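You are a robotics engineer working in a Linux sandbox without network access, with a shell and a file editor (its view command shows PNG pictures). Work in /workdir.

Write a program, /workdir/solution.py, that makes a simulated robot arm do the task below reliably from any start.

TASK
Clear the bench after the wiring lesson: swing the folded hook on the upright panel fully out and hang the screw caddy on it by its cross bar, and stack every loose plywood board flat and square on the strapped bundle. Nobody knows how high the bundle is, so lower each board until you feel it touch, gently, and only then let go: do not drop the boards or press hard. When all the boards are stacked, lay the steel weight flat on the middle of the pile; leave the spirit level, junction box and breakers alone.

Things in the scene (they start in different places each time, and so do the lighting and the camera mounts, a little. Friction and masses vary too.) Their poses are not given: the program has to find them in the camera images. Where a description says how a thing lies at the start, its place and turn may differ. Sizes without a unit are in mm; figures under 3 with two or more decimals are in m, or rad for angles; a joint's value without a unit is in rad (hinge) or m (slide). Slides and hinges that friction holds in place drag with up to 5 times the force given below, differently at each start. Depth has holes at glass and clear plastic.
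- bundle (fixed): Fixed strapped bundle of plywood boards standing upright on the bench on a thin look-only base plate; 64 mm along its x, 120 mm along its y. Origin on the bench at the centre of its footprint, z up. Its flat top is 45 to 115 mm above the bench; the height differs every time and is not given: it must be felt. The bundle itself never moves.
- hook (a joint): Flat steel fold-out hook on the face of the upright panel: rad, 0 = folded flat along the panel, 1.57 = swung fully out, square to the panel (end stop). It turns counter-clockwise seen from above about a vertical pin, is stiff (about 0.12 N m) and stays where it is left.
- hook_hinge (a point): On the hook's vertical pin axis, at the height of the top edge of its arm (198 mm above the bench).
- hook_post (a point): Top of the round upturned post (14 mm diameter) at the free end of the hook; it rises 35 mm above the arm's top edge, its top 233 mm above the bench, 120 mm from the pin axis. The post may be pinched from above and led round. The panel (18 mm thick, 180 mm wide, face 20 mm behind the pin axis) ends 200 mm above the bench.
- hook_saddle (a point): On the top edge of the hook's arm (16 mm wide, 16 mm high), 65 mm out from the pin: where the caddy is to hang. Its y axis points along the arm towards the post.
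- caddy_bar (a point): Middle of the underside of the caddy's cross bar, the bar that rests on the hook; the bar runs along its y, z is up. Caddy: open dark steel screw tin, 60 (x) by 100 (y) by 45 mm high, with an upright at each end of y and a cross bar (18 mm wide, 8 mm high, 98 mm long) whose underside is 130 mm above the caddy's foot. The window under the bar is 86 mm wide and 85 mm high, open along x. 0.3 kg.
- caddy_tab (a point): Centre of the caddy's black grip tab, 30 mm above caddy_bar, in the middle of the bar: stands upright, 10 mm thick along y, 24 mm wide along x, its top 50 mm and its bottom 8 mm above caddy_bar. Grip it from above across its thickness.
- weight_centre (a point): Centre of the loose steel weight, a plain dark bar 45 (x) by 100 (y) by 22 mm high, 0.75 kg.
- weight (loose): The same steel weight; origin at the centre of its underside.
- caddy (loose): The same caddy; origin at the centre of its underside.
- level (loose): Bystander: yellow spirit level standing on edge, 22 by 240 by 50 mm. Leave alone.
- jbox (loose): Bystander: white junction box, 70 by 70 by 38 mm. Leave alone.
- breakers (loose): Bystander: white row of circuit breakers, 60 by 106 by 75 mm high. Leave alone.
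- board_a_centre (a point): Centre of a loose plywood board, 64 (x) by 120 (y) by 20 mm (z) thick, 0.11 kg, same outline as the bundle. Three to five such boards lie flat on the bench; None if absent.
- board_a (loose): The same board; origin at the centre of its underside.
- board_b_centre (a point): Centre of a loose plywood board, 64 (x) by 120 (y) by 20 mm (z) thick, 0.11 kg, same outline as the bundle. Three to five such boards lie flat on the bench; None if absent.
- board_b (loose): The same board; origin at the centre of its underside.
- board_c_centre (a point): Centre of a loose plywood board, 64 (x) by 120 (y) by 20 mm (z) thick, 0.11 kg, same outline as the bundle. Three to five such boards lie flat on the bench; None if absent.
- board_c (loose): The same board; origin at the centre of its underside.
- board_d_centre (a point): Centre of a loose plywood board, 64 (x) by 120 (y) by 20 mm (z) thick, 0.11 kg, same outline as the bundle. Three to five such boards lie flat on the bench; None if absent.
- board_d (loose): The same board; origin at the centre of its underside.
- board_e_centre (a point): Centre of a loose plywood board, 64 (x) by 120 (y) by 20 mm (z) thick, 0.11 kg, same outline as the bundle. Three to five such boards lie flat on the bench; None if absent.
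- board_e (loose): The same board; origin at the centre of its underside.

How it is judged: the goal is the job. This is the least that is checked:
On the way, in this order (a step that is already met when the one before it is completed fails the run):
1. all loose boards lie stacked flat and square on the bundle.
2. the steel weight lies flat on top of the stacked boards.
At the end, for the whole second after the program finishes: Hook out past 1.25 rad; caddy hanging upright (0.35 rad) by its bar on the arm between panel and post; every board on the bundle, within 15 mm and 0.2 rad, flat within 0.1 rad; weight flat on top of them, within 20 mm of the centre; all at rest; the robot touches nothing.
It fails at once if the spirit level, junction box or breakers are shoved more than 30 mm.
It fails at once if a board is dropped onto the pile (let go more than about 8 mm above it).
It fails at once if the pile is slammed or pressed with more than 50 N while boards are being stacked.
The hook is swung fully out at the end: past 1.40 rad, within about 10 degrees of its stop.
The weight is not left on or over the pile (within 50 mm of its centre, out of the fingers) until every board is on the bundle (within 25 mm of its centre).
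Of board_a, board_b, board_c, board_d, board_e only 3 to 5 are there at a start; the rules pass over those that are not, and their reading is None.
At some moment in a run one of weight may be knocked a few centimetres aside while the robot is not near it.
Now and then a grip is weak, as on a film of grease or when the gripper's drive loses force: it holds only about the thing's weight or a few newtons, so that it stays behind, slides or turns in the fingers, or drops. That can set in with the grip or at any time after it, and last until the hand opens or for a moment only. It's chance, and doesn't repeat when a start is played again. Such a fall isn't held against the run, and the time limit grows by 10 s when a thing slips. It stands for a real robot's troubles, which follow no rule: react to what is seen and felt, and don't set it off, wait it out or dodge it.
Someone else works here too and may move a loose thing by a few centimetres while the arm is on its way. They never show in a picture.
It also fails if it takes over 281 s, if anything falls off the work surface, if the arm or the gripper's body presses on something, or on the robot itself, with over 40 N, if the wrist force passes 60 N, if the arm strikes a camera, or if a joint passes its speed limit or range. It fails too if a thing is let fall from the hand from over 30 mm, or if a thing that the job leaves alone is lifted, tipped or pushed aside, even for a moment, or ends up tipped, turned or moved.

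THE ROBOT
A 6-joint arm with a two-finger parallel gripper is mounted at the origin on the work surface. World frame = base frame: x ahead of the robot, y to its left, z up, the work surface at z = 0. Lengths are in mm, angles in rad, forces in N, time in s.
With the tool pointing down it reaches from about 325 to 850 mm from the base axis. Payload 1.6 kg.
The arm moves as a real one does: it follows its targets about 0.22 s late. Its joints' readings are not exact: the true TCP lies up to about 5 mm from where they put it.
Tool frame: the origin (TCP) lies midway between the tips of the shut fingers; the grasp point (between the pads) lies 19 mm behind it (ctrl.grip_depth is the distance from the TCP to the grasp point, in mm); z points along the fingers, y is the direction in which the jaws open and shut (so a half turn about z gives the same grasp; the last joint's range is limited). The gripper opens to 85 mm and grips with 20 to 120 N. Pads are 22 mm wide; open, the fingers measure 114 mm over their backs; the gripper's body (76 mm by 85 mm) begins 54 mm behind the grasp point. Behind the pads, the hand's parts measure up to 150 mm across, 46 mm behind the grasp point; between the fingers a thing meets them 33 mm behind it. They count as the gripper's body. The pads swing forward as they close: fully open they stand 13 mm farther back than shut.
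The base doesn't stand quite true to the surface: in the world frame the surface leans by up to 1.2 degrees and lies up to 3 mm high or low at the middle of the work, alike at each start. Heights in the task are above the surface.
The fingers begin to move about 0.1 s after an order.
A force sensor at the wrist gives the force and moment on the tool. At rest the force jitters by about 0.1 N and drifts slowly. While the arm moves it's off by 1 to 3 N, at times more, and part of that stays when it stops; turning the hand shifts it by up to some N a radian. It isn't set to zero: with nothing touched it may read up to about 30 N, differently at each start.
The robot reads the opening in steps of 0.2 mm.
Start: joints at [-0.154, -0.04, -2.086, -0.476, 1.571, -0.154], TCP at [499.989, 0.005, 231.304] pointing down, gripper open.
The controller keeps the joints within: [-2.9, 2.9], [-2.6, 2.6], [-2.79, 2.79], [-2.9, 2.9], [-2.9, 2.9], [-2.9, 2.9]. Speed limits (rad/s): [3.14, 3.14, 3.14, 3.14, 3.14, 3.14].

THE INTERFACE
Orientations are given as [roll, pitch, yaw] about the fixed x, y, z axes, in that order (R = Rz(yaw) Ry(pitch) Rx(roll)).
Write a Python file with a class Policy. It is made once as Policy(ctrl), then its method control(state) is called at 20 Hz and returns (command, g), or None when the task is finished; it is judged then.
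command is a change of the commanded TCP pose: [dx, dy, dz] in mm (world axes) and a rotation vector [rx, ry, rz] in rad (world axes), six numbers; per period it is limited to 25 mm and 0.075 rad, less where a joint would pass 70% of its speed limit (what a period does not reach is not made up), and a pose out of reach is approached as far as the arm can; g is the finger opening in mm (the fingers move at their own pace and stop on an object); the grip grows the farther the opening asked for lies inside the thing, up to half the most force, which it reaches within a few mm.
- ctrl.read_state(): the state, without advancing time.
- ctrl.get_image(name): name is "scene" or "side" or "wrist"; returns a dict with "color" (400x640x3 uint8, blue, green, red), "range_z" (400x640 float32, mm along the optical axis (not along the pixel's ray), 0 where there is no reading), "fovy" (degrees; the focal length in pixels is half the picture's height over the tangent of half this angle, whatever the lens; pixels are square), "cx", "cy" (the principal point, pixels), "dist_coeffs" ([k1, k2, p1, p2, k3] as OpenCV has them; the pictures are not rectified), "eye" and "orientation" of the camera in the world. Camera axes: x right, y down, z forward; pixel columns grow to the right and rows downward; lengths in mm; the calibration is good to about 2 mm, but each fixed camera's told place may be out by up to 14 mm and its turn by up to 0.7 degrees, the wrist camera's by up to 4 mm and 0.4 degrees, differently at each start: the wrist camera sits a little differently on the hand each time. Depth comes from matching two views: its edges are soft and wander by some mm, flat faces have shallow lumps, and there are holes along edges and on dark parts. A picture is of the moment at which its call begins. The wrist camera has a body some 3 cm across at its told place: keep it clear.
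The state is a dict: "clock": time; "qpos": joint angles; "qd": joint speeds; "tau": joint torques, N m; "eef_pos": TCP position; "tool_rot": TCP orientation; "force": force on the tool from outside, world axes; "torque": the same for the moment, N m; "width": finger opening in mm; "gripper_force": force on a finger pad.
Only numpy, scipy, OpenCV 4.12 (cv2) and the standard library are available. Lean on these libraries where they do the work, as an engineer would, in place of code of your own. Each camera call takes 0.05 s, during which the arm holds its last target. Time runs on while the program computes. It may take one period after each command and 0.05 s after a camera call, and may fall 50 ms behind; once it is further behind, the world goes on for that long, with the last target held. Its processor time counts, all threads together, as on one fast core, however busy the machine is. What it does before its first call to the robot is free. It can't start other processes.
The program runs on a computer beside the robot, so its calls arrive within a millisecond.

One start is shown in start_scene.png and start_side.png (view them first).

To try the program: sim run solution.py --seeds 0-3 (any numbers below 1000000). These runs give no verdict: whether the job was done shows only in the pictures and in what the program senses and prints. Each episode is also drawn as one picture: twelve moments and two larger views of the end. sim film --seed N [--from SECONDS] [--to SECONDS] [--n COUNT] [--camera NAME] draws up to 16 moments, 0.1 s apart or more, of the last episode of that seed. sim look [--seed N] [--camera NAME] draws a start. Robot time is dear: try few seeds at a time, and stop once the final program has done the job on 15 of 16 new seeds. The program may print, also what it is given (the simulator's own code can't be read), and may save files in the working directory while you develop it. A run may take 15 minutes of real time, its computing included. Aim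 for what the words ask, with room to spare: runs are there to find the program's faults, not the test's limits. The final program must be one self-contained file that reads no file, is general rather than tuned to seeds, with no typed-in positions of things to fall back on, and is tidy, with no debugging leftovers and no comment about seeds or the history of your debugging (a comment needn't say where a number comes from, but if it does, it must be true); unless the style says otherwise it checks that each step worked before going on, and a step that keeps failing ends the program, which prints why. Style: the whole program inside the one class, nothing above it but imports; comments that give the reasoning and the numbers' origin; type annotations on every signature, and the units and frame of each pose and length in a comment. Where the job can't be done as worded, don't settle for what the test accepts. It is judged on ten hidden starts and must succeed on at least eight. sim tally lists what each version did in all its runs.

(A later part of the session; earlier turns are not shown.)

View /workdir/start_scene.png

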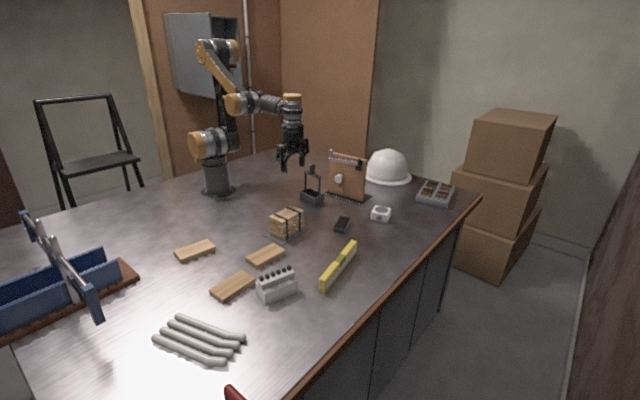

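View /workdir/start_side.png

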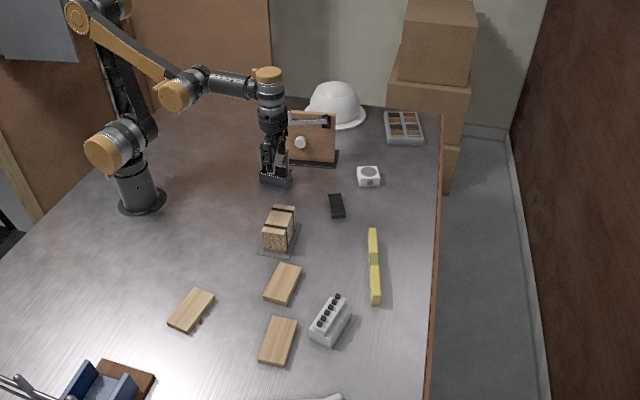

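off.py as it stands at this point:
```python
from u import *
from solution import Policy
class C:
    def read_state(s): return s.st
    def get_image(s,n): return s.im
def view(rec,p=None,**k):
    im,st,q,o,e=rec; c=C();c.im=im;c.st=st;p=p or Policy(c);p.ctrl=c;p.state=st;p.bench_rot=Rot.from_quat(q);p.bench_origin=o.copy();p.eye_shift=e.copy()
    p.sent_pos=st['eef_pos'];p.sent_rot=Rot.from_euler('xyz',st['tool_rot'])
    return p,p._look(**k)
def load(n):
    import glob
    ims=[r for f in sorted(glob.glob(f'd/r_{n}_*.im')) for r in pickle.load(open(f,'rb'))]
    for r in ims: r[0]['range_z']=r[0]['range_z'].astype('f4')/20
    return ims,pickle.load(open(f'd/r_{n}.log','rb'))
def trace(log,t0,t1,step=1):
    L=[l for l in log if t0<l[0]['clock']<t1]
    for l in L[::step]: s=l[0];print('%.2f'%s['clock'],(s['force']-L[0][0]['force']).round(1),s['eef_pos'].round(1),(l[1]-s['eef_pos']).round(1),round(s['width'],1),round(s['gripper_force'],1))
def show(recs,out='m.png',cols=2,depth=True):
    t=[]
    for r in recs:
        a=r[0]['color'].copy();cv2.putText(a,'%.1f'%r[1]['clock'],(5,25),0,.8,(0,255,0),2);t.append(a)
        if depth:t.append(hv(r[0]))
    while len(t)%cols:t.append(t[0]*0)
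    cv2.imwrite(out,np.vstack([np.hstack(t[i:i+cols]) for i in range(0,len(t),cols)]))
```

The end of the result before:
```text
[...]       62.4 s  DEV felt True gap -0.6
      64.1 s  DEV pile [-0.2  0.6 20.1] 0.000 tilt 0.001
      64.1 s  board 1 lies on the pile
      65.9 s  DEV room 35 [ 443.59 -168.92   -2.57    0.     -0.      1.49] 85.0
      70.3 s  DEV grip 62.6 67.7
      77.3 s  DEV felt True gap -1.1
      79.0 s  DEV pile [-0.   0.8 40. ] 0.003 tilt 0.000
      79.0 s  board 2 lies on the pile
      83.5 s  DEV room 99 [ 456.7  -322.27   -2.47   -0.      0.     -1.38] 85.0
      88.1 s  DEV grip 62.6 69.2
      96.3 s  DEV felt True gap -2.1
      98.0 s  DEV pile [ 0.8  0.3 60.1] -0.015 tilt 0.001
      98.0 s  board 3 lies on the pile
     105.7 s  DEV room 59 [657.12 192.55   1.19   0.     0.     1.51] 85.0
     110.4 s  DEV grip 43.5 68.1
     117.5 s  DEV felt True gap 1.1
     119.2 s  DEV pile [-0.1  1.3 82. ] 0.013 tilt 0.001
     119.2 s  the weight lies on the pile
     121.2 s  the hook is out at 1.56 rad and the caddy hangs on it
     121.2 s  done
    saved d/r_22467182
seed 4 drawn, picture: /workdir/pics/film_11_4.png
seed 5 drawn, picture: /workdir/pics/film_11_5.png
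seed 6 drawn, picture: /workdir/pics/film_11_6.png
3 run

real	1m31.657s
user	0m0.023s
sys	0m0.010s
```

```bash
cd /workdir; python3 -c "
from off import *
a,l=load('22459181');trace(l,10.3,13)
for r in a:
  p,v=view(r);print(r[3],r[4],Rot.from_quat(r[2]).as_rotvec(degrees=True),[ (s.centre) for s in p._pile_tops(v)], p.bench_origin)
show([a[0],a[4]])
for n in ('22466996','22467182'):
  b,l=load(n); trace(l,11,15,3);print()
"
```

View /workdir/m.png

```text
10.34 [0. 0. 0.] [509.1   4.4 187.7] [-0.2  0.3 -3.3] 85.1 0.0
10.39 [ 0.1 -0.1 -0.1] [509.1   4.4 186.7] [-0.2  0.2 -2.3] 85.1 0.0
10.44 [-0.1  0.3 -0.1] [509.1   4.5 186. ] [-0.2  0.2 -1.6] 85.1 0.0
10.49 [-0.1  0.4 -0.3] [509.1   4.5 185.5] [-0.2  0.2 -1.2] 85.1 0.0
10.54 [ 0.1  0.3 -0.1] [509.1   4.5 185.2] [-0.2  0.2 -1.3] 85.1 0.0
10.64 [-0.1  0.1 -0.3] [509.1   4.6 184.9] [-0.5  0.2 -3.4] 85.1 0.0
10.69 [ 0.1  0.2 -0.2] [509.1   4.6 184.8] [-1.1  0.3 -8.7] 85.1 0.0
10.74 [0.1 0.1 0. ] [509.1   4.6 184.5] [ -2.2   0.5 -16.7] 79.3 0.0
10.79 [0.3 0.1 0.3] [509.1   4.6 183.7] [ -3.5   0.8 -26.2] 72.9 0.0
10.84 [0.  0.  0.5] [509.    4.6 181.7] [ -4.7   1.  -35.1] 65.7 0.0
10.89 [-0.2 -0.4  0.4] [508.6   4.8 178. ] [ -5.7   1.2 -41.6] 58.6 0.0
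10.94 [ 0.3 -0.4  0.4] [508.1   5.  172.3] [ -6.1   1.1 -44.2] 51.1 0.0
10.99 [ 0.2 -0.2  0.5] [507.2   5.4 165. ] [ -5.9   0.9 -42.3] 43.5 0.0
11.04 [0.1 0.3 0.9] [506.2   5.8 156.7] [ -5.2   0.5 -36.5] 35.6 0.0
11.09 [ 0.3  0.4 -0.2] [505.    6.2 148.1] [ -4.1   0.2 -28.3] 27.7 0.0
11.14 [ 0.7  0.6 -0.7] [503.8   6.4 140.2] [ -2.9  -0.1 -20.4] 19.6 0.0
11.19 [ 0.2 -0.  -0.8] [502.8   6.5 133.7] [ -1.9  -0.1 -13.9] 11.7 0.0
11.24 [ 0.4  0.2 -1. ] [502.    6.4 128.9] [-1.1 -0.  -9.1] 4.3 0.0
11.29 [-0.3  0.6 -0.8] [501.6   6.1 125.6] [-0.6  0.3 -5.9] 0.2 0.0
11.34 [ 0.1 -0.1 -0.6] [501.4   5.7 123.6] [-0.4  0.6 -3.8] 0.0 0.0
11.39 [-0.   0.3 -0.3] [501.3   5.9 122.3] [-0.4  0.5 -2.6] 0.0 0.0
11.44 [ 0.2  0.2 -0.2] [501.2   6.1 121.5] [-0.3  0.3 -1.8] 0.0 0.0
11.49 [-0.2  0.2 -0.2] [501.2   6.1 121. ] [-0.3  0.3 -1.2] 0.0 0.0
11.54 [-0.1 -0.1 -0.2] [501.2   6.1 120.7] [-0.2  0.3 -0.9] 0.0 0.0
11.59 [ 0.2  0.2 -0. ] [501.1   6.1 120.4] [-0.2  0.3 -0.7] 0.0 0.0
11.64 [-0.   0.2  0.2] [501.1   6.1 120.3] [-0.2  0.3 -0.5] 0.0 0.0
11.69 [-0.2 -0.   0.4] [501.1   6.1 120.1] [-0.1  0.3 -0.4] 0.0 0.0
11.74 [ 0.1  0.1 -0.3] [501.    6.1 120.1] [-0.1  0.3 -0.6] 0.0 0.0
11.79 [-0.4  0.  -0. ] [501.    6.1 120. ] [-0.1  0.2 -0.8] 0.0 0.0
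11.84 [0.1 0.1 0. ] [501.    6.2 120. ] [-0.1  0.2 -1.1] 0.0 0.0
11.89 [-0.1 -0.1  0. ] [501.    6.2 119.9] [-0.1  0.1 -1.3] 0.0 0.0
11.94 [-0.1  0.1 -0.2] [501.    6.3 119.7] [-0.1  0.1 -1.4] 0.0 0.0
11.99 [0.  0.1 0. ] [501.    6.3 119.5] [-0.1  0.1 -1.5] 0.0 0.0
12.04 [-0.   0.2 -0.2] [501.    6.3 119.2] [-0.1  0.  -1.5] 0.0 0.0
12.09 [ 0.2  0.1 -0.2] [501.    6.3 119. ] [-0.1  0.  -1.6] 0.0 0.0
12.14 [-0.1  0.   0. ] [500.9   6.4 118.7] [-0.1  0.  -1.6] 0.0 0.0
12.19 [ 0.3  0.1 -0.1] [500.9   6.4 118.4] [-0.1 -0.  -1.6] 0.0 0.0
12.24 [-8.6 -0.4 10.5] [501.1   6.4 118.4] [0. 0. 0.] 0.0 5.1
12.29 [-16.2  -0.   18.7] [501.2   6.4 118.6] [-0.1  0.   0.2] 0.0 9.3
12.34 [-23.4   0.1  27.1] [501.3   6.4 118.7] [-0.2  0.   2. ] 0.0 13.5
12.39 [-26.8  -0.4  31.8] [501.3   6.4 118.8] [-0.1 -0.   6.6] 0.0 15.8
12.44 [-24.3  -0.2  26. ] [501.3   6.4 119.1] [-0.  -0.  14.3] 0.0 12.8
12.49 [-7.7  0.1 11.9] [501.1   6.4 119.3] [ 0.4 -0.1 25.3] 0.0 5.9
12.54 [ 0.1 -0.2 -1.3] [500.3   6.5 119.6] [ 0.9 -0.1  1. ] 0.0 0.0
12.59 [-0.6 -2.1 -1.5] [499.4   6.2 121.7] [ 1.8  0.1 -2.4] 0.0 0.0
12.64 [ 0.3 -0.6  1.2] [500.5   6.6 126.2] [ 0.7 -0.2 -6.8] 0.0 0.0
12.69 [-1.   0.1 -0.6] [501.1   7.1 127. ] [ 0.1 -0.7 -7.7] 0.0 0.0
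12.74 [0.6 2.1 0.2] [501.8   8.1 126.4] [-0.7 -1.7 -7.1] 0.0 0.0
12.79 [ 0.  -0.1  0.1] [501.9   7.6 124.9] [-0.8 -1.2 -5.6] 0.0 0.0
12.84 [-0.2  0.2 -0.5] [501.7   7.4 123.3] [-0.6 -1.  -4. ] 0.0 0.0
[0. 0. 0.] [0. 0. 0.] [0. 0. 0.] [array([504.202,   6.775,  63.016])] [0.    0.    2.673]
[ 0.171 -0.024 10.699] [-3.049 -0.106  0.   ] [0.127 0.915 0.   ] [array([505.918,   5.073,  73.455])] [ 0.171 -0.024 12.32 ]
[ 0.171 -0.024 12.294] [-3.049 -0.106  0.   ] [0.127 0.915 0.   ] [array([500.489,   8.669,  83.609])] [ 0.171 -0.024 10.922]
[ 0.171 -0.024 10.899] [-3.049 -0.106  0.   ] [0.127 0.915 0.   ] [array([492.192,   8.559,  93.416])] [ 0.171 -0.024  9.055]
[ 0.171 -0.024  9.032] [-3.049 -0.106  0.   ] [0.127 0.915 0.   ] [array([498.947,   6.638, 108.647])] [ 0.171 -0.024 10.116]
11.03 [0. 0. 0.] [495.1  29.  120.9] [ -2.5  -0.3 -23.8] 4.3 0.0
11.18 [-0.3 -0.8 -0.5] [493.2  28.3 103.9] [-0.5  0.4 -6.7] 0.0 0.0
11.33 [-0.4 -0.5  0. ] [493.   28.5  99.2] [-0.3  0.2 -2. ] 0.0 0.0
11.48 [-0.1 -0.1  0. ] [492.9  28.6  97.9] [-0.2  0.1 -0.7] 0.0 0.0
11.63 [-0.4 -0.3  0.1] [492.8  28.7  97.5] [-0.1 -0.  -0.6] 0.0 0.0
11.78 [-0.2 -0.4  0.1] [492.7  28.8  97.3] [-0.1 -0.  -1.3] 0.0 0.0
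11.93 [-0.4 -0.3  0.4] [492.7  28.8  96.6] [-0.1 -0.  -1.5] 0.0 0.0
12.08 [-0.  -0.4  0.1] [492.6  28.8  95.8] [-0.1 -0.  -1.6] 0.0 0.0
12.23 [-0.3 -0.1  0.1] [492.6  28.8  94.9] [-0.  -0.  -1.6] 0.0 0.0
12.38 [-0.1 -0.4  0.8] [492.6  28.7  94.1] [-0.  -0.  -1.6] 0.0 0.0
12.53 [-0.2 -0.4  0.4] [492.6  28.7  93.2] [-0.  -0.  -1.6] 0.0 0.0
12.68 [ 0.  -0.3  0.2] [492.5  28.7  92.3] [-0.  -0.  -1.6] 0.0 0.0
12.83 [-0.  -0.5  0.1] [492.5  28.7  91.4] [-0.  -0.  -1.6] 0.0 0.0
12.98 [-0.2 -0.3  0.6] [492.5  28.7  90.5] [-0.   0.  -1.6] 0.0 0.0
13.13 [-0.5 -0.5  0.3] [492.5  28.8  89.6] [-0.   0.  -1.6] 0.0 0.0
13.28 [-6.8 -1.6  9.5] [492.6  28.8  89.4] [-0. -0.  2.] -0.0 4.4
13.43 [0.8 0.2 1. ] [492.4  28.8  89.4] [ 0.6 -0.1 23.3] 0.0 0.2
13.58 [-0.7  0.1 -0.9] [491.   28.7  97.2] [ 2.9 -0.3 62.3] 0.0 0.0
13.73 [-0.8 -0.5 -0.8] [492.7  28.7 126.3] [ 2.2 -0.5 90.8] 0.0 0.0
13.88 [-0.1 -0.3 -0.6] [495.6  28.5 173.2] [ 0.1 -0.4 90.7] 0.0 0.0
14.03 [-0.4 -0.   0.8] [497.6  28.7 224.1] [-1.5 -0.8 61.1] 0.0 0.0
14.18 [-0.2 -0.5  1.4] [497.5  28.9 261.8] [-1.3 -0.9 25.5] 0.0 0.0
14.33 [-0.8 -0.6  0.2] [496.5  29.1 278.6] [0.3 4.4 9.9] 6.0 0.0
14.48 [-0.1 -0.5  0.5] [496.3  29.6 284.6] [ 2.2 23.4  8.7] 28.2 0.0
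14.63 [-0.6 -0.9  0.5] [497.3  39.8 289.7] [ 4.5 49.3 12.2] 50.7 0.0
14.78 [-0.4 -1.7 -0.4] [500.   64.4 296.8] [ 6.4 74.1 17. ] 72.2 0.0
14.93 [-0.7 -0.8 -0.3] [504.2 103.  306.3] [ 7.4 91.8 21. ] 85.1 0.0

11.03 [0. 0. 0.] [538.5  21.8 151.4] [ -2.6  -2.  -23.4] 4.3 0.0
11.18 [ 1.4 -0.7 -0.9] [536.4  20.4 134.6] [-0.5 -0.6 -6.6] 0.0 0.0
11.33 [ 0.8 -0.1 -0.2] [536.2  19.9 130. ] [-0.3 -0.  -2. ] 0.0 0.0
11.48 [ 0.8 -0.2  0.2] [536.1  19.9 128.8] [-0.2 -0.  -0.7] 0.0 0.0
11.63 [ 0.7 -0.4 -0.1] [536.   19.9 128.4] [-0.1 -0.  -0.3] 0.0 0.0
11.78 [ 0.9 -0.2  0.2] [536.   19.9 128.2] [-0.1 -0.  -1. ] 0.0 0.0
11.93 [ 0.8 -0.4  0.1] [535.9  19.9 127.7] [-0.1 -0.  -1.5] 0.0 0.0
12.08 [ 0.5 -0.1  0.1] [535.9  19.9 127. ] [-0.1 -0.  -1.6] 0.0 0.0
12.23 [ 0.7 -0.2  0. ] [535.9  19.9 126.1] [-0.1 -0.  -1.6] 0.0 0.0
12.38 [ 0.6 -0.6  0.4] [535.9  19.9 125.2] [-0.1 -0.  -1.6] 0.0 0.0
12.53 [ 0.8 -0.5  0.4] [535.8  19.9 124.3] [-0.   0.  -1.6] 0.0 0.0
12.68 [ 0.9 -0.4 -0.1] [535.8  19.9 123.4] [-0.   0.  -1.6] 0.0 0.0
12.83 [ 0.7 -0.1 -0.1] [535.8  19.9 122.6] [-0.   0.  -1.6] 0.0 0.0
12.98 [ 0.8 -0.2 -0.2] [535.8  19.8 121.7] [-0.   0.  -1.6] 0.0 0.0
13.13 [ 1.  -0.1 -0.2] [535.8  19.8 120.8] [-0.   0.  -1.6] 0.0 0.0
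13.28 [ 0.9 -0.5 -0.1] [535.8  19.8 119.9] [-0.   0.  -1.6] 0.0 0.0
13.43 [ 0.6 -0.3 -0.1] [535.7  19.8 119. ] [-0.   0.  -1.6] 0.0 0.0
13.58 [ 0.7 -0.2  0.1] [535.7  19.8 118.1] [-0.   0.  -1.6] 0.0 0.0
13.73 [ 1.  -0.5 -0.4] [535.7  19.8 117.2] [-0.   0.  -1.6] 0.0 0.0
13.88 [ 0.9 -0.5  0.1] [535.7  19.8 116.3] [-0.   0.  -1.6] 0.0 0.0
14.03 [ 0.7 -0.3 -0. ] [535.7  19.8 115.4] [-0.   0.1 -1.6] 0.0 0.0
14.18 [-8.1 -0.3 10.2] [535.9  19.8 115.3] [-0.  -0.   2.4] -0.0 5.1
14.33 [ 2.2 -0.2  1.2] [535.7  19.8 115.4] [ 0.6 -0.1 26.5] 0.0 0.6
14.48 [ 1.1  0.  -0.9] [534.3  20.1 124.2] [ 2.9 -0.6 67.2] 0.0 0.0
14.63 [ 1.2 -0.  -1.5] [536.2  19.9 155.8] [ 2.  -0.6 89.5] 0.0 0.0
14.78 [ 0.2  0.3 -0.3] [538.9  19.6 203.1] [-0.1 -0.5 76.1] 0.0 0.0
14.93 [ 0.6 -0.2  0.8] [540.2  19.8 247.7] [-1.3 -0.7 38.6] 0.0 0.0
```

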